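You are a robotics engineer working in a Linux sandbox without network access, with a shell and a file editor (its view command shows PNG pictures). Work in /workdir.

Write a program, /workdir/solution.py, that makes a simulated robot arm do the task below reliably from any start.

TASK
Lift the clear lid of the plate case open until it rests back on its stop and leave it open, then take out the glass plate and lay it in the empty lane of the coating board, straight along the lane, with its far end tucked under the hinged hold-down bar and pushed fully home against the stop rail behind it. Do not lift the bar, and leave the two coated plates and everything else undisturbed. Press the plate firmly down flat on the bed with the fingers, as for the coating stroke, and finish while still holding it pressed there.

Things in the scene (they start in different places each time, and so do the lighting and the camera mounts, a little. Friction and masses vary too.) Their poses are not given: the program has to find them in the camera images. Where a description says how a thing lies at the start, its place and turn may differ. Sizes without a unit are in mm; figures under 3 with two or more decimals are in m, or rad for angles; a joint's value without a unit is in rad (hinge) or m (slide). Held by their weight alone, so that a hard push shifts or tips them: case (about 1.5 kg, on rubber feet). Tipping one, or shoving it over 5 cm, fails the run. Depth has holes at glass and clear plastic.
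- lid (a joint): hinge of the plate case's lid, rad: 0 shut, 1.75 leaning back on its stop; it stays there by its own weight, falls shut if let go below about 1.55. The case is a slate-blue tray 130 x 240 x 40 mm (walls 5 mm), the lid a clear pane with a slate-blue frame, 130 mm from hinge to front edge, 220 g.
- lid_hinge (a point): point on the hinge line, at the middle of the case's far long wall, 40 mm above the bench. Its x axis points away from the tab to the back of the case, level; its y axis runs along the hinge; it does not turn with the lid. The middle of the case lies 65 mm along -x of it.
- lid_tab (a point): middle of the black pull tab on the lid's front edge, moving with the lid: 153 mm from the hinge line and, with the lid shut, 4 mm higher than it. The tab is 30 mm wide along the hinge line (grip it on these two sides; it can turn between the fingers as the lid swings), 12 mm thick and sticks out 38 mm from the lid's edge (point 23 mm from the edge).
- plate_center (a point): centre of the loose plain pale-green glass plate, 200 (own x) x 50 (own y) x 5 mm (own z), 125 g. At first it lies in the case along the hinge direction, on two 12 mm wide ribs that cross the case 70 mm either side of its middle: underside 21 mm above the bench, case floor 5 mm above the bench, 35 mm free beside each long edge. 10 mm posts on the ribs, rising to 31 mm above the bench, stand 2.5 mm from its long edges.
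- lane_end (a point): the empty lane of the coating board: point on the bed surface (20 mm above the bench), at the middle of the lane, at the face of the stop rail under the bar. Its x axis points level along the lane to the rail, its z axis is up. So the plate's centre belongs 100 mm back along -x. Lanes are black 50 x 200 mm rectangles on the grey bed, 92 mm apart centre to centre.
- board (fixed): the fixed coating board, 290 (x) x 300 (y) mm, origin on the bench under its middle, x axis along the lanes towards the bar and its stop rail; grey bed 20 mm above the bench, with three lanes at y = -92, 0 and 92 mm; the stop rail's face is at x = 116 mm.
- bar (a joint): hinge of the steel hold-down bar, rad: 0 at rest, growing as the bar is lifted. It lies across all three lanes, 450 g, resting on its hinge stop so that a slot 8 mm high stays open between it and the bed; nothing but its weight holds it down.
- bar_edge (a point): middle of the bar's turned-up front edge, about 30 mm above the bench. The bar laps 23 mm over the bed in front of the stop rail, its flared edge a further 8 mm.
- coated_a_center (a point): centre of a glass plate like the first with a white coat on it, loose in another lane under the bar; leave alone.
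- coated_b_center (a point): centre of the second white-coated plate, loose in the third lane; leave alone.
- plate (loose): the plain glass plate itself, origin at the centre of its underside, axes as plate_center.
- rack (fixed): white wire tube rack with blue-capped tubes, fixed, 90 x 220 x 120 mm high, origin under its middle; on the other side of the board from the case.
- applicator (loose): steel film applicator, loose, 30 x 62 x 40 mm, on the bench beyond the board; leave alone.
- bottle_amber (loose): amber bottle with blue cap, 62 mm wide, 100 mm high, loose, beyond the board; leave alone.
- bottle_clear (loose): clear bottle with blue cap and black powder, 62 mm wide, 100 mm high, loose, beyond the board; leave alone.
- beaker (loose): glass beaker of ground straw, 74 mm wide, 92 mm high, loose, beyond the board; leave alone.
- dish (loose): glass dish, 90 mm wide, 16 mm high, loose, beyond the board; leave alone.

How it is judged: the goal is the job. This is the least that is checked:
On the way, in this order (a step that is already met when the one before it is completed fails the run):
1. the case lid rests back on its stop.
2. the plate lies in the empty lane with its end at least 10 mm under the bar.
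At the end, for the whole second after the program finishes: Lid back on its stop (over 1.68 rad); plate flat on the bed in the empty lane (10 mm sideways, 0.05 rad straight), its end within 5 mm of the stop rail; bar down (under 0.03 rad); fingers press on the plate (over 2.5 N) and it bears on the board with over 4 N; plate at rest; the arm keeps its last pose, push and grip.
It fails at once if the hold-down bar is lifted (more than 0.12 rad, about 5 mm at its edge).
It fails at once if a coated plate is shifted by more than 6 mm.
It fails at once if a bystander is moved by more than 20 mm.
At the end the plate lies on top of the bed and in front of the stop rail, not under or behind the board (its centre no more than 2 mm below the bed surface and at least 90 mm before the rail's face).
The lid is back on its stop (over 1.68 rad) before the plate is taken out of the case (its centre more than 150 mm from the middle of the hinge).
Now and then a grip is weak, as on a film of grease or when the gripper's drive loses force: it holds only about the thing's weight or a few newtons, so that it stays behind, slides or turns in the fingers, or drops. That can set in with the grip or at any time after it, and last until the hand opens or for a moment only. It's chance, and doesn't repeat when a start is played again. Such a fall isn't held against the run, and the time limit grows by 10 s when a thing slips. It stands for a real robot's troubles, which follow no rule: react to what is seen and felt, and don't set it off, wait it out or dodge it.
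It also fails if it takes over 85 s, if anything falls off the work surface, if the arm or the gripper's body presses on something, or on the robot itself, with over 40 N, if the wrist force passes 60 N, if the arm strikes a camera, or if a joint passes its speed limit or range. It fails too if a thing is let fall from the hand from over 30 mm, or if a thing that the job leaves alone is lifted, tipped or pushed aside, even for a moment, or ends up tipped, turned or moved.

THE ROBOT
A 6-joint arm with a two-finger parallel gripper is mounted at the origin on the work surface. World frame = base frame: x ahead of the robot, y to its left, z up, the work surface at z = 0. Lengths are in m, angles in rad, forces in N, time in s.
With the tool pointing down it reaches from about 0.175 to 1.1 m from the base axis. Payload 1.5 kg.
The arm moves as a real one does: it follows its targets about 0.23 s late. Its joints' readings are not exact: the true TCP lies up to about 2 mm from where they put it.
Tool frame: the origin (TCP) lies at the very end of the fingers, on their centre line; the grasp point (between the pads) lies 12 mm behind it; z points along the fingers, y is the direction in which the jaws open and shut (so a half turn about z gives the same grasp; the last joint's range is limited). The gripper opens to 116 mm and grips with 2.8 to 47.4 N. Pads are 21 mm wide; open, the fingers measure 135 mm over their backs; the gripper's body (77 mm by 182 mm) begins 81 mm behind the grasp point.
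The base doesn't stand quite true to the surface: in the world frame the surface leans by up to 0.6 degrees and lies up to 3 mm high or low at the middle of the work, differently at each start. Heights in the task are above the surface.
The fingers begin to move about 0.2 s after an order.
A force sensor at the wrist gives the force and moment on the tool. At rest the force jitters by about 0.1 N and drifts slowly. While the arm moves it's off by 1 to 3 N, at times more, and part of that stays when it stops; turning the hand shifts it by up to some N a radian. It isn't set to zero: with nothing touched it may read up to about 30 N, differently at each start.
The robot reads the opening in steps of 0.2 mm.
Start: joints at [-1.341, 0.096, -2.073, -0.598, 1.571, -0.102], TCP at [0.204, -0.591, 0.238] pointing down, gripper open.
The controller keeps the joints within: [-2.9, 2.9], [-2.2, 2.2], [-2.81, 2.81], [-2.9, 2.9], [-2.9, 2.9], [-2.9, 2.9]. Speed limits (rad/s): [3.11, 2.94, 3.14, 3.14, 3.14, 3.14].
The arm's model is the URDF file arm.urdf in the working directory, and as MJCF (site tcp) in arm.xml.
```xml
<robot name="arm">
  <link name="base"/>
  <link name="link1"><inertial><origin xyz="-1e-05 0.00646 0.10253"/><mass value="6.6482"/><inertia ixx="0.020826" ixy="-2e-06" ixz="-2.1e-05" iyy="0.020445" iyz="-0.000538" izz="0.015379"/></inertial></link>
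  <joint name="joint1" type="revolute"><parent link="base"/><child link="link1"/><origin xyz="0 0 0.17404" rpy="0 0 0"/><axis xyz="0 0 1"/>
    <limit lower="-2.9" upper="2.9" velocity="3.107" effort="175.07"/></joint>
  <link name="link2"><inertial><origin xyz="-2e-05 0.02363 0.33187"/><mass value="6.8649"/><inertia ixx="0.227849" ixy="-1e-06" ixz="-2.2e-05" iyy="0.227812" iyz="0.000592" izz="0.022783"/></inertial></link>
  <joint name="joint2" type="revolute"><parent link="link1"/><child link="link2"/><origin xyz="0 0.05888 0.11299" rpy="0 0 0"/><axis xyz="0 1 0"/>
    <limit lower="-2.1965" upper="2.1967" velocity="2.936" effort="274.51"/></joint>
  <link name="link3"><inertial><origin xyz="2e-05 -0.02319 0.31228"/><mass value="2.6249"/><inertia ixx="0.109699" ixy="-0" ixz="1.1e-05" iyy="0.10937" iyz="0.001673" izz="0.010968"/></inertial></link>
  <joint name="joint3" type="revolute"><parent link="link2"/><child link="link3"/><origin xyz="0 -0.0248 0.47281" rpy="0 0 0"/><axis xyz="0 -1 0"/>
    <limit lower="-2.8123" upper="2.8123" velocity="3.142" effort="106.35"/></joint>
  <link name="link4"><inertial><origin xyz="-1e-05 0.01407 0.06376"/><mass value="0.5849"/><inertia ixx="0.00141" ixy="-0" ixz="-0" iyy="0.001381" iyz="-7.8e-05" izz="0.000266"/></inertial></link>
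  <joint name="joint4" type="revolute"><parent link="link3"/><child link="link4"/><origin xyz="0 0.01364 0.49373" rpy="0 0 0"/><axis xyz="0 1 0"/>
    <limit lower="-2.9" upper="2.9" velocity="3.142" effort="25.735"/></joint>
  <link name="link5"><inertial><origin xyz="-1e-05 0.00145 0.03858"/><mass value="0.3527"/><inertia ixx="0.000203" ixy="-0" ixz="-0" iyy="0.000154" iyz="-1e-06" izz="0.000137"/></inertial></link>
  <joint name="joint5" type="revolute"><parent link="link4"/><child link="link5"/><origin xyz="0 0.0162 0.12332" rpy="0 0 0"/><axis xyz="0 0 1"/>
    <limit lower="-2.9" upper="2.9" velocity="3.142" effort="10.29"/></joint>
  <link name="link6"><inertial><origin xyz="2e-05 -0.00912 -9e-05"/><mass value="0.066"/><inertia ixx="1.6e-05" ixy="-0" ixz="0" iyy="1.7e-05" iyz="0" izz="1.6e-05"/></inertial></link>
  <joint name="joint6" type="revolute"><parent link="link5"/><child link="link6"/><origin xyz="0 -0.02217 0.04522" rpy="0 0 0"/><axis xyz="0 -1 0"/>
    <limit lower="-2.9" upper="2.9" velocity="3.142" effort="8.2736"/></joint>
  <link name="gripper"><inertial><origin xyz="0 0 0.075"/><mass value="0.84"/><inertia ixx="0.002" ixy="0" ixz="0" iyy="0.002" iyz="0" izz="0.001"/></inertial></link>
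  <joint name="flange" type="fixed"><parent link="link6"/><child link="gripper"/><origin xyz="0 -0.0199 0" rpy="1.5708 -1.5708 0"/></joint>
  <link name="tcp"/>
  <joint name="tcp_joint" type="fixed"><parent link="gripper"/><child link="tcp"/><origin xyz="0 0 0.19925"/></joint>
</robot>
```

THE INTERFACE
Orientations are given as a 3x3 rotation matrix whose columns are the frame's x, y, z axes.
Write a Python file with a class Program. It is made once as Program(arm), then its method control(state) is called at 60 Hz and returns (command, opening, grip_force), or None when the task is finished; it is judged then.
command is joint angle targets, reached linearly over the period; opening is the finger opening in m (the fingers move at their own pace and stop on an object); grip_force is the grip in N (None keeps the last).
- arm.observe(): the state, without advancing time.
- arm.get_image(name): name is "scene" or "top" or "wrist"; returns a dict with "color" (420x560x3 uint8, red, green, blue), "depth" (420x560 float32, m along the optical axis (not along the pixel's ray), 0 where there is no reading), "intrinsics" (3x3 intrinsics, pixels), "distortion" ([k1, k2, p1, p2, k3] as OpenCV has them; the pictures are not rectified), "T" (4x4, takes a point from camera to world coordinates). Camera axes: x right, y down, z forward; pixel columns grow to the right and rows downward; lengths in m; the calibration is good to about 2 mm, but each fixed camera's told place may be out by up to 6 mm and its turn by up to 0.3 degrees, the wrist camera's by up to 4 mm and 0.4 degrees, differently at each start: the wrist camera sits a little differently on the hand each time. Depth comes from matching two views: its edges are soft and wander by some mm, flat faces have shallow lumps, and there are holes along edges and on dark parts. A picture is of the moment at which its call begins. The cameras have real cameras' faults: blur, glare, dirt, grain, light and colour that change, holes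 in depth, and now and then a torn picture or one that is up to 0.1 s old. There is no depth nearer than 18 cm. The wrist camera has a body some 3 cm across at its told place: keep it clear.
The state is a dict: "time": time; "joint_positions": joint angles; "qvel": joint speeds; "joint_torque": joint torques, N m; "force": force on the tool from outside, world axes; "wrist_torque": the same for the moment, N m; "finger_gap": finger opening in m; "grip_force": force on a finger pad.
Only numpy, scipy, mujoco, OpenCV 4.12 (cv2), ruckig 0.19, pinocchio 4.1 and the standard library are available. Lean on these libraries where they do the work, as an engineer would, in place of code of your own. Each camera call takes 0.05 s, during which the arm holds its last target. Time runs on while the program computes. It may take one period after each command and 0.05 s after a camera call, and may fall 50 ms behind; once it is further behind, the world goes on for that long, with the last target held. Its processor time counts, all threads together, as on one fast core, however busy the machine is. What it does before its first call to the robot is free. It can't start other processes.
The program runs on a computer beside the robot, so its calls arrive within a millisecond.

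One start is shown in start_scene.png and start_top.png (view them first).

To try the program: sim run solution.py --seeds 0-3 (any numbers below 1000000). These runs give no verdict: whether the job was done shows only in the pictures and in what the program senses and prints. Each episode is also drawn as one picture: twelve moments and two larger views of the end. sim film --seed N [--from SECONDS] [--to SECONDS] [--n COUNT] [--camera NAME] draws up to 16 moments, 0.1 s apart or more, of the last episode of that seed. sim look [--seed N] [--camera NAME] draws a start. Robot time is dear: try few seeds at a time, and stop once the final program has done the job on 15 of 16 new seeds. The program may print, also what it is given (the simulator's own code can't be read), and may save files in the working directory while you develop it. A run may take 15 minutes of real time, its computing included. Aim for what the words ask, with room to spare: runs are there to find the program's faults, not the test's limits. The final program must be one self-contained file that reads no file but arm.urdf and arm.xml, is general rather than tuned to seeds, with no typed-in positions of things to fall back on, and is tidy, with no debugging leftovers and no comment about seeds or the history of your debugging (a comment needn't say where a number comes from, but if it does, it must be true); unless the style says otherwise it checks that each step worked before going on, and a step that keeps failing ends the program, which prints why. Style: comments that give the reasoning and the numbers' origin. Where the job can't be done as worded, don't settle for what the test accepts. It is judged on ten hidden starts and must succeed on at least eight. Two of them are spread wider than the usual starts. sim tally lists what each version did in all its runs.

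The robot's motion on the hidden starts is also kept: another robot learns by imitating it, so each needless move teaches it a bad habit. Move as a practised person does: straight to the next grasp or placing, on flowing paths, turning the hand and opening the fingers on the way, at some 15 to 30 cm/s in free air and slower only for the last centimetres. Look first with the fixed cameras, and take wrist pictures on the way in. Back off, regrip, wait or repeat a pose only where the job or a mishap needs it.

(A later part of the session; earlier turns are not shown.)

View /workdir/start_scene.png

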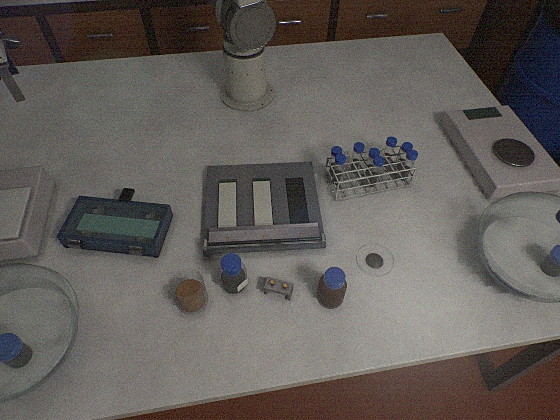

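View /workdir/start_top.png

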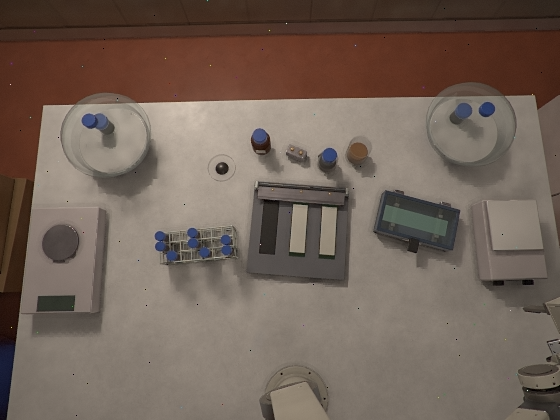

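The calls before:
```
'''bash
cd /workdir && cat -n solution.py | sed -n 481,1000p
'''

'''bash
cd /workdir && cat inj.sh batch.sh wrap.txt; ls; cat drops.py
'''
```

```text
   481	
   482	    @property
   483	    def pose(self):
   484	        return inv(self.bench) @ self.tool(self.state["joint_positions"]) @ self.TOOL
   485	
   486	    @property
   487	    def gap(self):
   488	        return self.state["finger_gap"]
   489	
   490	    def sense(self, state):
   491	        # Strokes run on through a camera call, but never leap after a longer hold-up.
   492	        self.clock += min(state["time"] - self.state["time"], 0.1)
   493	        self.state = state
   494	        self.force += 0.5 * (state["force"] - self.force)
   495	
   496	    def target(self, t):
   497	        return self.base + sum(stroke.offset(t) for stroke in self.strokes)
   498	
   499	    def command(self):
   500	        for stroke in [s for s in self.strokes if s.end < self.clock]:
   501	            self.base = self.base + stroke.offset(stroke.end)
   502	            self.strokes.remove(stroke)
   503	        want, J = self.bench @ frame(*self.target(self.clock + PERIOD)) @ self.TOOL, np.zeros((6, 6))
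   504	        for _ in range(3):  # Newton steps from the last solution
   505	            T = self.tool(self.q)
   506	            mujoco.mj_comPos(self.model, self.data)
   507	            mujoco.mj_jacSite(self.model, self.data, J[:3], J[3:], self.data.site("tcp").id)
   508	            error = np.r_[want[:3, 3] - T[:3, 3], Rotation.from_matrix(want[:3, :3] @ T[:3, :3].T).as_rotvec()]
   509	            self.q = self.q + np.linalg.solve(J.T @ J + 1e-6 * np.eye(6), J.T @ error)
   510	        self.q = np.clip(self.q, self.model.jnt_range[:, 0] + 0.02, self.model.jnt_range[:, 1] - 0.02)
   511	        return self.q, self.opening, self.grip
   512	
   513	    def hold(self, where):
   514	        self.base, self.goal, self.strokes = where.copy(), where.copy(), []
   515	
   516	    def brake(self):
   517	        """Stop in free air: the arm's lag rounds this off."""
   518	        self.hold(self.target(self.clock))
   519	
   520	    def halt(self):
   521	        """Stop at a touch: take back the distance by which the target is ahead of the arm."""
   522	        self.hold(np.r_[self.pose[:3, 3], self.target(self.clock)[3:]])
   523	
   524	    def follow(self, path, speed):
   525	        self.strokes.append(Stroke(path, speed, self.clock))
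   526	        self.goal = self.goal + path(1.0) - path(0.0)
   527	        return self.strokes[-1]
   528	
   529	    def shift(self, change, speed):
   530	        change = np.pad(change, (0, 6 - len(change)))
   531	        return self.follow(lambda s: s * change, speed)
   532	
   533	    def move(self, T, speed):
   534	        return self.shift(coords(T) - self.goal, speed)
   535	
   536	    def until(self, time, stop=lambda: False):
   537	        """Wait; True if `stop` cut the wait short."""
   538	        while self.clock < time:
   539	            if stop():
   540	                return True
   541	            yield
   542	        return False
   543	
   544	    def pause(self, seconds, stop=lambda: False):
   545	        return (yield from self.until(self.clock + seconds, stop))
   546	
   547	    def arrive(self, stop=lambda: False, settle=SETTLE):
   548	        return (yield from self.until(max((s.end + settle for s in self.strokes), default=0.0), stop))
   549	
   550	    def resistance(self, direction=None):
   551	        """A gauge of the force against `direction` (or of any force), zeroed now: the sensor's
   552	        own zero is unknown and shifts as the hand turns."""
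   553	        zero = self.force.copy()
   554	        if direction is None:
   555	            return lambda: norm(self.force - zero)
   556	        return lambda: (zero - self.force) @ direction
   557	
   558	    def land(self, stop=lambda: False):
   559	        """Finish a descent, halting at a touch; True if there was one or `stop` ended it. The wait
   560	        is short, as the arm settles during the 0.2 s the fingers take to answer the next order."""
   561	        push = self.resistance([0, 0, -1])
   562	        cut_short = yield from self.arrive(lambda: push() > 6 or stop(), settle=0.2)  # twice the sensor's error
   563	        if cut_short:
   564	            self.halt()
   565	        return cut_short
   566	
   567	    def feel(self, direction, distance, speed, force):
   568	        """Creep along `direction` until something resists with `force`; True if it does."""
   569	        push = self.resistance(direction)
   570	        self.shift(distance * np.asarray(direction), speed)
   571	        touched = yield from self.arrive(lambda: push() > force)
   572	        if touched:
   573	            self.halt()
   574	        return touched
   575	
   576	    def touch_down(self, reach):
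   577	        """Creep down until the fingertips touch, then ease them 1 mm off the face so that they can
   578	        close. Returns the face's height, or None if there is none within reach."""
   579	        push = self.resistance([0, 0, -1])
   580	        if not (yield from self.feel([0, 0, -1], reach, CREEP, 3.0)):
   581	            return None
   582	        face = self.goal.copy()
   583	        self.shift([0, 0, 5 * MM], 0.025)  # the target must lead by some mm before the shoulder unsticks
   584	        yield from self.pause(0.12)
   585	        yield from self.arrive(lambda: push() < 2.0)
   586	        self.hold(face + [0, 0, 1 * MM, 0, 0, 0])
   587	        return face[2]
   588	
   589	    def close_on(self, width, grip):
   590	        """Grip; True if something of that width is squarely between the pads. A pad that has caught
   591	        only the plate's top corner rides over it and reads 2 mm narrow."""
   592	        self.opening, self.grip = width - 20 * MM, grip
   593	        yield from self.pause(1.0, lambda: self.gap < width + 1.5 * MM)
   594	        yield from self.pause(0.12)
   595	        return -1.4 * MM < self.gap - width < 2 * MM
   596	
   597	    def lost(self, width):
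   598	        """The fingers close in as soon as what they held is gone."""
   599	        return self.gap < width - 6 * MM
   600	
   601	    def release(self, width, opening):
   602	        self.opening = opening
   603	        yield from self.pause(1.0, lambda: self.gap > width + 3 * MM)
   604	
   605	
   606	# --------------------------------------------------------------------------------------- job
   607	
   608	class Program:
   609	    def __init__(self, arm):
   610	        self.arm, self.hand = arm, Hand(arm)
   611	        self.mount, self.mount_score = np.eye(4), 0.0  # the wrist camera's calibration
   612	        self.case = self.board = self.lane = self.tall_things = None
   613	        self.case_refined = False
   614	        self.plate_strayed = False  # it may no longer be where it was last known to lie
   615	        self.held = None  # the plate's pose in the hand
   616	        self.laid = None  # its pose on the board
   617	        self.slide_y = self.hold_at = None  # see plan_slide
   618	        self.steps = self.job()
   619	
   620	    def control(self, state):
   621	        self.hand.sense(state)
   622	        try:
   623	            next(self.steps)
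   624	        except StopIteration:
   625	            return None
   626	        except Failure as why:
   627	            print(f"Stopped at {state['time']:.1f} s: {why}")
   628	            return None
   629	        self.hand.sense(self.arm.observe())  # pictures and planning may have taken time
   630	        return self.hand.command()
   631	
   632	    def job(self):
   633	        self.survey()
   634	        steps = [self.open_lid, self.take_plate, self.lay_plate, self.push_home, self.press]
   635	        index, failures = 0, Counter()
   636	        while index < len(steps):
   637	            try:
   638	                yield from steps[index]()
   639	                index += 1
   640	            except Mishap as mishap:
   641	                failures[index] += 1
   642	                if failures[index] >= TRIES:
   643	                    raise Failure(f"{steps[index].__name__} failed {TRIES} times; last: {mishap}")
   644	                print(f"At {self.hand.state['time']:.1f} s: {mishap}; trying again")
   645	                index = steps.index(mishap.resume)
   646	
   647	    # ---- looking
   648	
   649	    def survey(self):
   650	        """Find the bench, the case, the board and its empty lane with the fixed cameras."""
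   651	        for _ in range(TRIES):
   652	            views = [View(image, image["T"]) for image in map(self.arm.get_image, ("top", "scene"))]
   653	            planes = [view.plane(0.0, 0.025, 3 * MM) for view in views]
   654	            if any(plane is None for plane in planes):
   655	                continue
   656	            benches = [frame(z=c, pitch=-a, roll=b) for a, b, c in planes]
   657	            for view, bench in zip(views, benches):  # each by its own bench, which cancels its height error
   658	                view.T = inv(bench) @ view.T
   659	            cases = [case for case in map(find_case, views) if case is not None]
   660	            boards = [board for board in map(find_board, views) if board is not None]
   661	            # The cameras may each be 12 mm out, so they differ by at most twice that.
   662	            if cases and boards and boards[0][1] == boards[-1][1] and \
   663	                    norm(cases[0][:2, 3] - cases[-1][:2, 3]) < 0.025:
   664	                break
   665	        else:
   666	            raise Failure("the fixed cameras do not show the case and the board with an empty lane")
   667	        self.case, self.board = median_pose(cases), median_pose([board for board, _ in boards])
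   668	        self.lane = boards[0][1]
   669	        self.tall_things = find_tall_things(views[0])
   670	        self.hand.bench = median_pose(benches)
   671	        self.hand.hold(coords(self.hand.pose))
   672	        self.wrist_view()
   673	
   674	    def wrist_view(self):
   675	        """A wrist picture. Until the fingers have been seen clearly, it also calibrates the camera."""
   676	        state, image = self.arm.observe(), self.arm.get_image("wrist")
   677	        tool = self.hand.tool(state["joint_positions"])
   678	        if self.mount_score < 0.7:
   679	            mount, score = fit_mount(image, tool, state["finger_gap"])
   680	            if score > self.mount_score:
   681	                self.mount, self.mount_score = mount, score
   682	        view = View(image, inv(self.hand.bench) @ image["T"] @ self.mount)
   683	        view.hand = inv(self.hand.bench) @ tool @ Hand.TOOL
   684	        return view
   685	
   686	    def refine(self, fit, guess, level, above):
   687	        """Measure a thing in three wrist pictures while the hand sinks towards it. Its origin lies
   688	        `above` the face near height `level`, which is gauged under the hand. Returns its pose, or None, and the last picture.
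   689	
   690	        A late picture was taken from higher up, so it shows everything too low but hardly displaced
   691	        sideways: hence the median place and the greatest height."""
   692	        poses = []
   693	        for _ in range(3):
   694	            view = self.wrist_view()
   695	            face = view.plane(level, 0.012, 1 * MM)
   696	            if face is not None:
   697	                pose, score = fit(view, at_height(guess, face @ [*self.hand.goal[:2], 1] + above))
   698	                if score > 0.5:
   699	                    poses.append(pose)
   700	            yield from self.hand.pause(0.09)
   701	        return (at_height(median_pose(poses), max(T[2, 3] for T in poses)) if poses else None), view
   702	
   703	    def search_plate(self):
   704	        """Rise clear and find a plate that has been dropped or pushed."""
   705	        hand = self.hand
   706	        hand.move(at_height(frame(*hand.goal), LOOK_HEIGHT + 0.02), 0.2)
   707	        for _ in range(TRIES):
   708	            yield from hand.arrive()
   709	            plate, score = find_plate(self.wrist_view())
   710	            if score > 0.7:
   711	                return plate
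   712	            if plate is None:  # outside the wrist camera's view: the fixed cameras say where to look
   713	                images = map(self.arm.get_image, ("scene", "top"))
   714	                plate, _ = max((find_plate(View(image, inv(hand.bench) @ image["T"])) for image in images),
   715	                               key=lambda found: found[1])
   716	            if plate is not None:  # look again with the whole plate between the fingers
   717	                hand.move(frame(*plate[:2, 3], LOOK_HEIGHT + 0.02, coords(self.facing_out(plate))[3]), 0.2)
   718	            yield from hand.pause(0.2)
   719	        raise Failure("the plate is nowhere to be seen")
   720	
   721	    def look_on_bed(self):
   722	        """The laid plate's pose on the board, or None. Once its end is under the bar, only its place
   723	        across the lane and its turn can be seen."""
   724	        view, x = self.wrist_view(), self.laid[0, 3] / MM
   725	        end = min(100, 78 - x)  # the bar's edge is at 85 mm
   726	        start = max(-99, apply(inv(self.board), view.hand[:3, 3])[0] / MM - x - 50)  # the housing hides the rest
   727	        spread = (0.02 if end == 100 else 0, 0.02, 0, 0.1, 0, 0)
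   728	        plate, score = fit_plate(view, view.green(), self.board @ self.laid, spread, (36, 12, 4), start, end)
   729	        return inv(self.board) @ plate if score > 0.4 else None
   730	
   731	    # ---- planning
   732	
   733	    def obstacles(self):
   734	        coated = boxes(*[(-84, 116, y - 25, y + 25, 20, 25.5) for y in LANES if y != self.lane])
   735	        return np.concatenate([placed(self.case, np.concatenate([CASE, OPEN_LID])),
   736	                               placed(self.board, np.concatenate([BOARD, coated])), *self.tall_things])
   737	
   738	    def bench_height(self, T):
   739	        """The bench's height under T, between what was measured at the case and at the board."""
   740	        to_case, to_board = (norm((T - thing)[:2, 3]) for thing in (self.case, self.board))
   741	        return (self.case[2, 3] * to_board + self.board[2, 3] * to_case) / (to_case + to_board)
   742	
   743	    def on_bed(self, x, y, z):
   744	        return self.board @ frame(x, y, BED + z)
   745	
   746	    @staticmethod
   747	    def facing_out(plate):
   748	        """The plate's pose or its half turn, whichever keeps the last joint nearer mid-range."""
   749	        return plate if plate[:2, 0] @ plate[:2, 3] > 0 else plate @ frame(yaw=np.pi)
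   750	
   751	    def plan_grasp(self, plate):
   752	        """The most central, square and deep grasp for which the hand has room.
   753	        Returns the hand's pose on the plate and the opening to come in with."""
   754	        bench = placed(frame(z=self.bench_height(plate)), boxes((0, 1000, -800, 800, -50, 0)))
   755	        obstacles = np.concatenate([self.obstacles(), bench])
< truncated lines 276-283 >
... it goes 2 mm further, or to 6 mm past the plate's middle if that is deeper.
   764	            least = 0.5 * PLATE_WIDTH * abs(np.sin(lean)) - 0.5 * PLATE_THICKNESS + 3 * MM
   765	            depths = np.linspace(max(6 * MM, least + 2 * MM), least, 5)
   766	            grasps = [axis @ frame(z=-depth) for depth in depths]
   767	            if (plate @ axis)[2, 2] > np.cos(0.6) and fingers_fit(grasps[-1], 0.058) and \
   768	                    clearance(placed(plate @ grasps[0], HOUSING), obstacles) > 5 * MM:
   769	                return next(choice for choice in product(grasps, (0.07, 0.058)) if fingers_fit(*choice))
   770	        raise Failure("the plate lies where the fingers cannot get round it")
   771	
   772	    def clear_of_lid(self, x0, x1, y):
   773	        """Whether the housing misses the open lid while the fingertips run along the bed."""
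   774	        lid = placed(self.case, OPEN_LID)
   775	        return all(clearance(placed(self.on_bed(x, y, LANDING), HOUSING), lid) > 6 * MM for x in np.linspace(x0, x1, 5))
   776	
   777	    def plan_slide(self):
   778	        """Over an outer lane the housing overhangs the board by 33 mm and may meet the open lid's
   779	        corner. Returns the y at which to lay and slide the plate, and where along it to grip, so
   780	        that the housing passes inside the corner and ends up before or behind it."""
   781	        lane = self.lane * MM
   782	        # The grip stays 20 mm from the plate's near end, and the fingers 15 mm from the bar.
   783	        for hold_at in sorted(np.arange(-0.08, 0.041, 0.01).round(3), key=abs):
   784	            if self.clear_of_lid(HOME + hold_at - 0.006, HOME + hold_at + 0.004, lane):
   785	                # 20 mm inwards still leaves 9 mm between the finger and the next plate.
   786	                for y in lane - np.sign(lane) * np.arange(0, 21, 4) * MM:
   787	                    if self.clear_of_lid(SET_DOWN + min(hold_at, 0) - RUN_IN, HOME + max(hold_at, 0), y):
   788	                        return y, hold_at
   789	        raise Failure("the open lid leaves the gripper no room over the empty lane")
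   790	
   791	    def plan_carry(self, start, end):
   792	        """The flattest curve that draws the plate out from the lid and brings it in along the lane,
   793	        turning it on the way, with 10 mm to spare all round."""
   794	        load = np.concatenate([HOUSING, finger_sweep(PLATE_WIDTH), placed(self.held, PLATE)])
   795	        obstacles = self.obstacles()
   796	        reach = min(1.0, norm(end[:2] - start[:2]) / 0.25)
   797	
   798	        def curve(bulge, turn_from, turn_to):
   799	            out, into = start[:3] - bulge * self.case[:3, 0], end[:3] - bulge * self.board[:3, 0]
   800	
   801	            def path(s):
   802	                place = (1 - s) ** 3 * start[:3] + 3 * s * (1 - s) * ((1 - s) * out + s * into) + s ** 3 * end[:3]
   803	                u = np.clip((s - turn_from) / (turn_to - turn_from), 0, 1)
   804	                return np.r_[place, start[3:] + u * u * (3 - 2 * u) * (end[3:] - start[3:])]
   805	            return path
   806	
   807	        for bulge, turn in product((0.06 * reach, 0.1, 0.14, 0.18), ((0, 0.9), (0.2, 1), (0, 0.65))):
   808	            path = curve(bulge, *turn)
   809	            if all(clearance(placed(frame(*path(s)), load), obstacles) > 10 * MM for s in np.linspace(0.05, 1, 20)):
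   810	                return path
   811	        raise Failure("there is no clear way from the plate to the lane")
   812	
   813	    # ---- steps
   814	
   815	    def open_lid(self):
   816	        """Grip the tab by its sides and swing it round the hinge, the hand pointing down throughout."""
   817	        hand = self.hand
   818	        grasp = frame(TAB[0], 0, HINGE_HEIGHT + TAB[2] - PAD_DEPTH)
   819	        hand.opening = 2 * TAB_WIDTH
   820	        travel = hand.move(at_height(self.case @ grasp, 0.075 if self.case_refined else LOOK_HEIGHT), 0.3)
   821	        yield from hand.until(travel.end - 0.25)
   822	        hand.move(self.case @ grasp, 0.1)
   823	        if not self.case_refined:
   824	            yield from hand.until(travel.end + 0.15)
   825	            case, _ = yield from self.refine(fit_case, self.case, self.case[2, 3], 0.0)
   826	            if case is None or self.mount_score < 0.5:
   827	                hand.brake()
   828	                raise Mishap("the wrist camera does not show the lid and the fingers clearly", self.open_lid)
   829	            # The fixed cameras misplace the board much as they misplace the case.
   830	            self.board = frame(*(case - self.case)[:3, 3]) @ self.board
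   831	            self.case, self.case_refined = case, True
   832	            hand.move(self.case @ grasp, 0.1)
   833	        if (yield from hand.land()) or not (yield from hand.close_on(TAB_WIDTH, TAB_GRIP)):
   834	            self.case_refined = False
   835	            yield from hand.release(TAB_WIDTH, 2 * TAB_WIDTH)
   836	            raise Mishap("the fingers missed the tab", self.open_lid)
   837	
   838	        # Ending 2 mm short of the stop lets the lid come to rest on it without levering the case.
   839	        swing = LID_STOP - 0.015
   840	
   841	        def round_the_hinge(s):  # 2 mm wide in mid-swing, which is what the arm's lag cuts off the curve
   842	            tab = TAB - [2 * MM * np.sin(np.pi * s) ** 2, 0, 0]
   843	            return np.r_[apply(self.case @ frame(pitch=s * swing), tab), 0, 0, 0]
   844	
   845	        arc = hand.follow(round_the_hinge, 0.18)
   846	        strain = hand.resistance()
   847	        cut_short = yield from hand.arrive(lambda: hand.lost(TAB_WIDTH) or strain() > 18, settle=0.2)
   848	        angle = arc.share(hand.clock - 0.35) * swing  # the arm's lag, and the time to notice a slip
   849	        if cut_short:
   850	            hand.brake()
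   851	            self.case_refined = strain() < 10  # a hard pull may have shifted the case
   852	        yield from hand.release(TAB_WIDTH, 0.07)
   853	        if cut_short and angle < 1.55:  # beyond that it falls open by itself; take_plate makes sure
   854	            raise Mishap("the lid slipped or jammed", self.open_lid)
   855	
   856	    def take_plate(self):
   857	        """Grip the plate across its width at its middle."""
   858	        hand = self.hand
   859	        if self.plate_strayed:
   860	            plate = self.facing_out((yield from self.search_plate()))
   861	        else:
   862	            plate = self.facing_out(self.case @ frame(*PLATE_IN_CASE, yaw=np.pi / 2))
   863	        grasp, hand.opening = self.plan_grasp(plate)
   864	
   865	        # Draw the fingers off the tab before they turn and sink.
   866	        change = coords(at_height(plate @ grasp, LOOK_HEIGHT)) - hand.goal
   867	        across = hand.shift(change[:2], 0.2)
   868	        yield from hand.pause(0.0 if self.plate_strayed else 0.3)
   869	        turn = hand.shift(change * [0, 0, 1, 1, 1, 1], 0.32)
   870	        overhead = max(across.end, turn.end)
   871	        yield from hand.until(overhead - 0.2)
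   872	        if self.plate_strayed:  # its surroundings are less well known: measure it from a standstill
   873	            yield from hand.until(overhead + Hand.SETTLE)
   874	        else:
   875	            hand.move(plate @ grasp, 0.1)
   876	            yield from hand.until(overhead + 0.15)
   877	
   878	        def fit(view, guess):
   879	            if not self.plate_strayed and not sees_into(view, self.case):
   880	                hand.brake()
   881	                raise Mishap("the lid is not open", self.open_lid)
   882	            return fit_plate(view, view.glass(), guess, ANYHOW if self.plate_strayed else ON_THE_LEVEL)
   883	
   884	        bench = self.bench_height(plate)
   885	        seen, _ = yield from self.refine(fit, plate, bench, plate[2, 3] - bench)
   886	        if seen is None:
   887	            self.plate_strayed = True
   888	            hand.brake()
   889	            raise Mishap("the plate is not where it should be", self.take_plate)
   890	        grasp, hand.opening = self.plan_grasp(seen)
   891	        hand.move(frame(z=LANDING if self.plate_strayed else 0.0) @ seen @ grasp, 0.1)
   892	        met_something = yield from hand.land()
   893	        if self.plate_strayed and not met_something:  # off its ribs it may have a face close below it
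   894	            yield from hand.touch_down(LANDING + 2 * MM)
   895	        self.plate_strayed = True
   896	        if met_something:
   897	            raise Mishap("the hand met something on its way down to the plate", self.take_plate)
   898	        # Gripped off its middle, the plate needs a firmer hold not to swing down.
   899	        if not (yield from hand.close_on(span(grasp), PLATE_GRIP * (1 + abs(grasp[0, 3]) / 0.02))):
   900	            yield from hand.release(PLATE_WIDTH, 0.06)
   901	            raise Mishap("the fingers missed the plate", self.take_plate)
   902	        self.held = inv(grasp)
   903	
   904	    def lay_plate(self):
   905	        """Carry the plate to the lane and let it settle flat on the bed, short of the bar."""
   906	        hand = self.hand
   907	        strain, width = hand.resistance(), span(inv(self.held))
   908	
   909	        def trouble():
   910	            return hand.lost(width) or strain() > 25
   911	
   912	        def check():
   913	            if hand.lost(width):
   914	                hand.brake()
   915	                hand.opening = 0.07
   916	                raise Mishap("the plate slipped out of the fingers", self.take_plate)
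   917	            if strain() > 25:
   918	                hand.halt()
   919	                raise Failure("the hand or the plate struck something while carrying")
   920	
   921	        def set_down(short=0.0):
   922	            return self.on_bed(SET_DOWN - self.held[0, 3] - short, self.slide_y, LANDING)
   923	
   924	        self.slide_y, self.hold_at = self.plan_slide()
   925	        droop = max(0.0, -apply(self.held, rectangle(-100, 100, -25, 25, -2.5))[..., 2].min())  # below the tips
   926	        height = max(CARRY_HEIGHT + droop, hand.goal[2] + 0.05)
   927	        lift = hand.shift([0, 0, height - hand.goal[2]], 0.15)
   928	        path = self.plan_carry(hand.goal.copy(), coords(at_height(set_down(RUN_IN + 0.004), height)))
   929	        yield from hand.until(lift.end - 0.3, trouble)  # by now above the case's walls
   930	        check()
   931	        carry = hand.follow(path, 0.24)
   932	        yield from hand.until(carry.end - 0.1, trouble)
   933	        check()
   934	        hand.move(frame(z=0.01) @ set_down(RUN_IN + 0.004), 0.06)
   935	        yield from hand.until(carry.end + 0.15, trouble)
   936	        check()
   937	        board, view = yield from self.refine(lambda v, guess: fit_board(v, guess, self.lane, close=True),
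   938	                                             self.board, self.board[2, 3] + BED, -BED)
   939	        check()
   940	        if board is None:
   941	            hand.move(at_height(set_down(), height), 0.1)
   942	            yield from hand.arrive()
   943	            raise Mishap("the wrist camera does not show the lanes", self.lay_plate)
   944	        self.board = board
   945	        # The plate's far end shows whether it has slid along in the fingers.
   946	        plate, score = fit_plate(view, view.glass(), view.hand @ self.held, (0.02, 0.002, 0, 0.01, 0, 0), (20, 4), start=20)
   947	        if score > 0.8:
   948	            self.held = inv(view.hand) @ plate
   949	        self.slide_y, self.hold_at = self.plan_slide()
   950	        hand.move(set_down(), 0.04)
   951	        yield from hand.land(trouble)
   952	        check()
   953	        yield from hand.release(PLATE_WIDTH, 0.058)
   954	        self.laid, self.plate_strayed = frame(SET_DOWN, self.slide_y, BED + PLATE_THICKNESS / 2), False
   955	
   956	    def push_home(self):
   957	        """Grip the flat plate by its edges and slide it under the bar until the rail stops it."""
   958	        hand = self.hand
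   959	        retry = self.plate_strayed
   960	        if retry or self.hold_at:  # hop to the new grip, the tips above the plate's top
   961	            hop = hand.move(at_height(frame(*hand.goal), self.board[2, 3] + BED + 0.009), 0.06)
   962	            yield from hand.until(hop.end)
   963	            if retry:
   964	                yield from hand.arrive()
   965	                seen = self.look_on_bed()
   966	                if seen is None:
   967	                    raise Mishap("the plate is not to be seen on the bed", self.push_home)
   968	                self.laid, hand.opening = seen, 0.062
   969	            grip = at_height(self.board @ self.laid @ frame(self.hold_at), self.board[2, 3] + BED + LANDING)
   970	            along = hand.move(grip @ frame(-RUN_IN, 0, 0.007), 0.1)
   971	            yield from hand.until(along.end - 0.1)
   972	            hand.move(grip, 0.04)
   973	            yield from hand.land()
   974	        self.plate_strayed = True
   975	        bed = yield from hand.touch_down(LANDING + 4 * MM)
   976	        if bed is None or abs(bed - self.board[2, 3] - BED) > 3.5 * MM:
   977	            raise Mishap("the fingertips did not find the bed beside the plate", self.push_home)
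   978	        self.board = at_height(self.board, bed - BED)
   979	        if not (yield from hand.close_on(PLATE_WIDTH, PLATE_GRIP)):
   980	            yield from hand.release(PLATE_WIDTH, 0.058)
   981	            raise Mishap("the fingers did not get a square hold of the plate", self.push_home)
   982	
   983	        # With the tips 2 mm up, the plate skims 1 mm over the bed, inside the slot's 3 mm of play.
   984	        ahead, short = self.board[:3, 0], 7 * MM
   985	        push, scrape = hand.resistance(ahead), hand.resistance([0, 0, -1])
   986	        stuck = False
   987	        for y in self.slide_y, self.lane * MM:  # the same, unless the lid's corner must be passed first
   988	            there = self.on_bed(HOME - short + self.hold_at, y, 2 * MM)
   989	            if not stuck and norm(there[:3, 3] - hand.goal[:3]) > 0.5 * MM:
   990	                hand.move(there, 0.06)
   991	                stuck = yield from hand.arrive(lambda: push() > 8 or scrape() > 25 or hand.lost(PLATE_WIDTH), 0.0)
   992	        # On a retry the plate may lag far behind: push on until the fingers are 6 mm from the bar.
   993	        x = HOME + self.hold_at
   994	        beyond = 68 * MM - x if retry and self.clear_of_lid(x, 68 * MM, self.lane * MM) else 8 * MM
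   995	        touched = not stuck and (yield from hand.feel(ahead, short + beyond, 0.015, 4.0))
   996	        held = not hand.lost(PLATE_WIDTH)
   997	        hand.halt()
   998	        yield from hand.release(PLATE_WIDTH, 0.058)
   999	
  1000	        x, y, _ = apply(inv(self.board), hand.pose[:3, 3]) - [self.hold_at, 0, 0]
```

```text
#!/bin/bash
inj(){ (cat inj.txt; echo "FAULT=('$2',$3)") > x_$1.txt; EXTRA=x_$1.txt ./dev.sh solution.py $1 > out_$1.txt; rm x_$1.txt; }
for a in "$@"; do inj ${a//,/ } & done; wait
for a in "$@"; do grep -v '^1 run\|printed:' out_${a%%,*}.txt | sed 's/np.float64//g; s/(forces smoothed.*limit)//; s/  */ /g'; done
#!/bin/bash
printf '%s\n' "$@" | xargs -P4 -I{} sh -c './dev.sh solution.py {} > out_{}.txt'
for s in "$@"; do grep -v '^1 run\|printed:\|drawn' out_$s.txt | sed 's/np.float64//g; s/(forces smoothed.*limit)//; s/  */ /g'; done


# ---- development wrapper: logs everything
import pickle as _pk; np.set_printoptions(suppress=True,linewidth=200)
_Base = Program
class _Arm:
    def __init__(s, arm, put): s.arm=arm; s.put=put
    def observe(s): return s.arm.observe()
    def get_image(s, n):
        st=s.arm.observe(); im=s.arm.get_image(n); s.put('im',(n,st,im)); return im
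class Program(_Base):
    def __init__(s, arm):
        s._f=open('/workdir/data/r%s.pkl'%TAG,'wb'); s._n=0
        super().__init__(_Arm(arm,s._put))
    def _put(s,k,v): _pk.dump((k,v),s._f); s._f.flush()
    def control(s, st):
        out=super().control(st)
        h=s.hand
        s._put('log',np.r_[h.state['time'],coords(h.pose),h.target(h.clock),st['force'],st['wrist_torque'],st['finger_gap'],st['grip_force'],h.opening,st['qvel'],st['joint_positions'],st['joint_torque'],h.q])
        s._n+=1
        if s._n%20==0:
            keep={k:v for k,v in vars(s).items() if isinstance(v,(np.ndarray,int,float))}
            keep['bench']=h.bench; s._put('keep',keep)
        return out
    def refine(s, fit, guess, level, above):
        sc=[]
        def f(v,g):
            T,k=fit(v,g); sc.append((round(k,2),round(T[2,3]*1e3,1))); return T,k
        T,v=yield from super().refine(f,guess,level,above)
        print('%.2f refine'%s.hand.state['time'],None if T is None else np.round(coords(inv(guess)@T)*1e3,1),str(sc).replace('np.float64',''),'z=%.0f'%(v.hand[2,3]*1e3))
        return T,v
    def plan_grasp(s,p):
        g,o=super().plan_grasp(p); print('  grasp',np.round(coords(g)*1e3,1),o,'plate',np.round(coords(p)*1e3)); return g,o
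    def plan_slide(s):
        r=super().plan_slide()
        if abs(r[0]-s.lane*MM)>1e-4 or r[1]: print('  slide',r)
        return r
    def push_home(s):
        print('%.2f laid; held'%s.hand.state['time'],np.round(coords(s.held)*1e3,1))
        z=s.board[2,3]
        yield from super().push_home()
        print('  bed error %.1f'%((s.board[2,3]-z)*1e3))
        print('%.2f home: hand-hold_at'%s.hand.state['time'],np.round((apply(inv(s.board),s.hand.pose[:3,3])-[s.hold_at,s.lane*MM,BED])*1e3,1))
    def press(s):
        yield from super().press()
        print('  press height',np.round((apply(inv(s.board),s.hand.pose[:3,3])-[s.hold_at,s.lane*MM,BED])*1e3,1),'mount score',round(s.mount_score,2))
    def job(s):
        try: yield from super().job()
        finally:
            h=s.hand
            try:
                B=inv(h.bench); ims=[s.arm.get_image(n) for n in('top','scene','wrist')]
            except Exception: pass
    def look_on_bed(s):
        T=super().look_on_bed(); print('  on bed',None if T is None else np.round((coords(T)-[0,s.lane*MM,0,0,0,0])*1e3,1)[[0,1,3]]); return T
a.png
arm.urdf
arm.xml
batch.sh
data
dev.sh
drops.py
endv.py
exp1.py
grab.py
id.py
inj.sh
inj.txt
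lg.py
m_scene.png
m_top.png
mont.py
out_1.txt
out_10.txt
out_11.txt
out_12.txt
out_13.txt
out_14.txt
out_15.txt
out_17.txt
out_2.txt
out_4.txt
out_5.txt
out_6.txt
out_7.txt
out_8.txt
out_9.txt
pics
proto.py
solution.py
start_scene.png
start_top.png
t.py
u.py
vd.py
vis.py
wrap.txt
from u import *
import solution as S,time,mujoco,sys
from scipy.spatial.transform import Rotation as R
from numpy.linalg import inv
class A:
    def __init__(s,d): s.d=d
    def observe(s): return s.d['state']
    def get_image(s,n): return s.d[n][0]
rng=np.random.default_rng(int(sys.argv[1]));res=[]
for i in range(int(sys.argv[1]),32,4):
    p=S.Program(A(load(i)));p.survey()
    pl=p.facing_out(p.case@S.frame(*S.PLATE_IN_CASE,yaw=np.pi/2));g,o=p.plan_grasp(pl);held=p.held=inv(g);y,h=p.plan_slide()
    a=S.coords(S.at_height(pl@g,.072));path=p.plan_carry(a,S.coords(p.on_bed(S.SET_DOWN-.014,y,.052)))
    x=''
    for b in p.obstacles():
        hs=np.linalg.norm(b[1:],axis=1);q=R.from_matrix((b[1:]/hs[:,None]).T).as_quat(scalar_first=True)
        x+='<geom type="box" pos="%f %f %f" size="%f %f %f" quat="%f %f %f %f"/>'%(*b[0],*hs,*q)
    m=mujoco.MjModel.from_xml_string('<mujoco><option timestep=".001" cone="elliptic"/><default><geom friction=".3" solref=".004 1"/></default><worldbody><geom type="plane" size="2 2 1"/>'+x+'<body><freejoint/><geom type="box" size=".1 .025 .0025" mass=".125"/></body></worldbody></mujoco>')
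    for s in np.linspace(-.15,1,16):
        d=mujoco.MjData(m);H=S.frame(*path(max(s,0)));v=(path(min(max(s,0)+.01,1))-path(max(s,0)))
        if s<0: H=S.frame(z=s/.15*.04)@H
        v=v/max(np.linalg.norm(v[:3]),1e-9)*.24*np.clip(min(s,1-s)/.12,0,1)**.5
        T=H@held@S.frame(0,0,-.004,0,rng.normal()*.03,np.sign(S.coords(held)[5])*abs(rng.normal())*.25)
        d.qpos[:3]=T[:3,3];d.qpos[3:]=R.from_matrix(T[:3,:3]).as_quat(scalar_first=True);d.qvel[:3]=v[:3]+rng.normal(size=3)*.02;d.qvel[3:]=[rng.normal()*2,0,v[3]]
        mujoco.mj_step(m,d,1000);T=np.eye(4);T[:3,:3]=R.from_quat(d.qpos[3:],scalar_first=True).as_matrix();T[:3,3]=d.qpos[:3]
        if T[2,2]<0: T=T@S.frame(roll=np.pi)
        T=p.facing_out(T);t=time.time()
        try:
            g2,o=p.plan_grasp(T);p.held=inv(g2);H=T@g2
            droop=max(0,-S.apply(p.held,S.rectangle(-100,100,-25,25,-2.5))[...,2].min());ht=max(.072+droop,H[2,3]+.05)
            p.plan_carry(S.coords(S.at_height(H,ht)),S.coords(S.at_height(p.on_bed(S.SET_DOWN-.014-p.held[0,3],y,0),ht)));r='ok'
        except S.Failure as e: r=str(e)[:22]
        c=S.coords(g2);res.append(r=='ok')
        if r!='ok' or abs(c[0])>.03 or abs(c[5])>.3 or abs(c[4])>.2: print(i,'%.2f'%s,r,np.round(S.coords(inv(p.case)@T)*1e3),np.round(c[[0,4,5]]*1e3),'%.1fs'%(time.time()-t))
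print('ok',sum(res),len(res))
```

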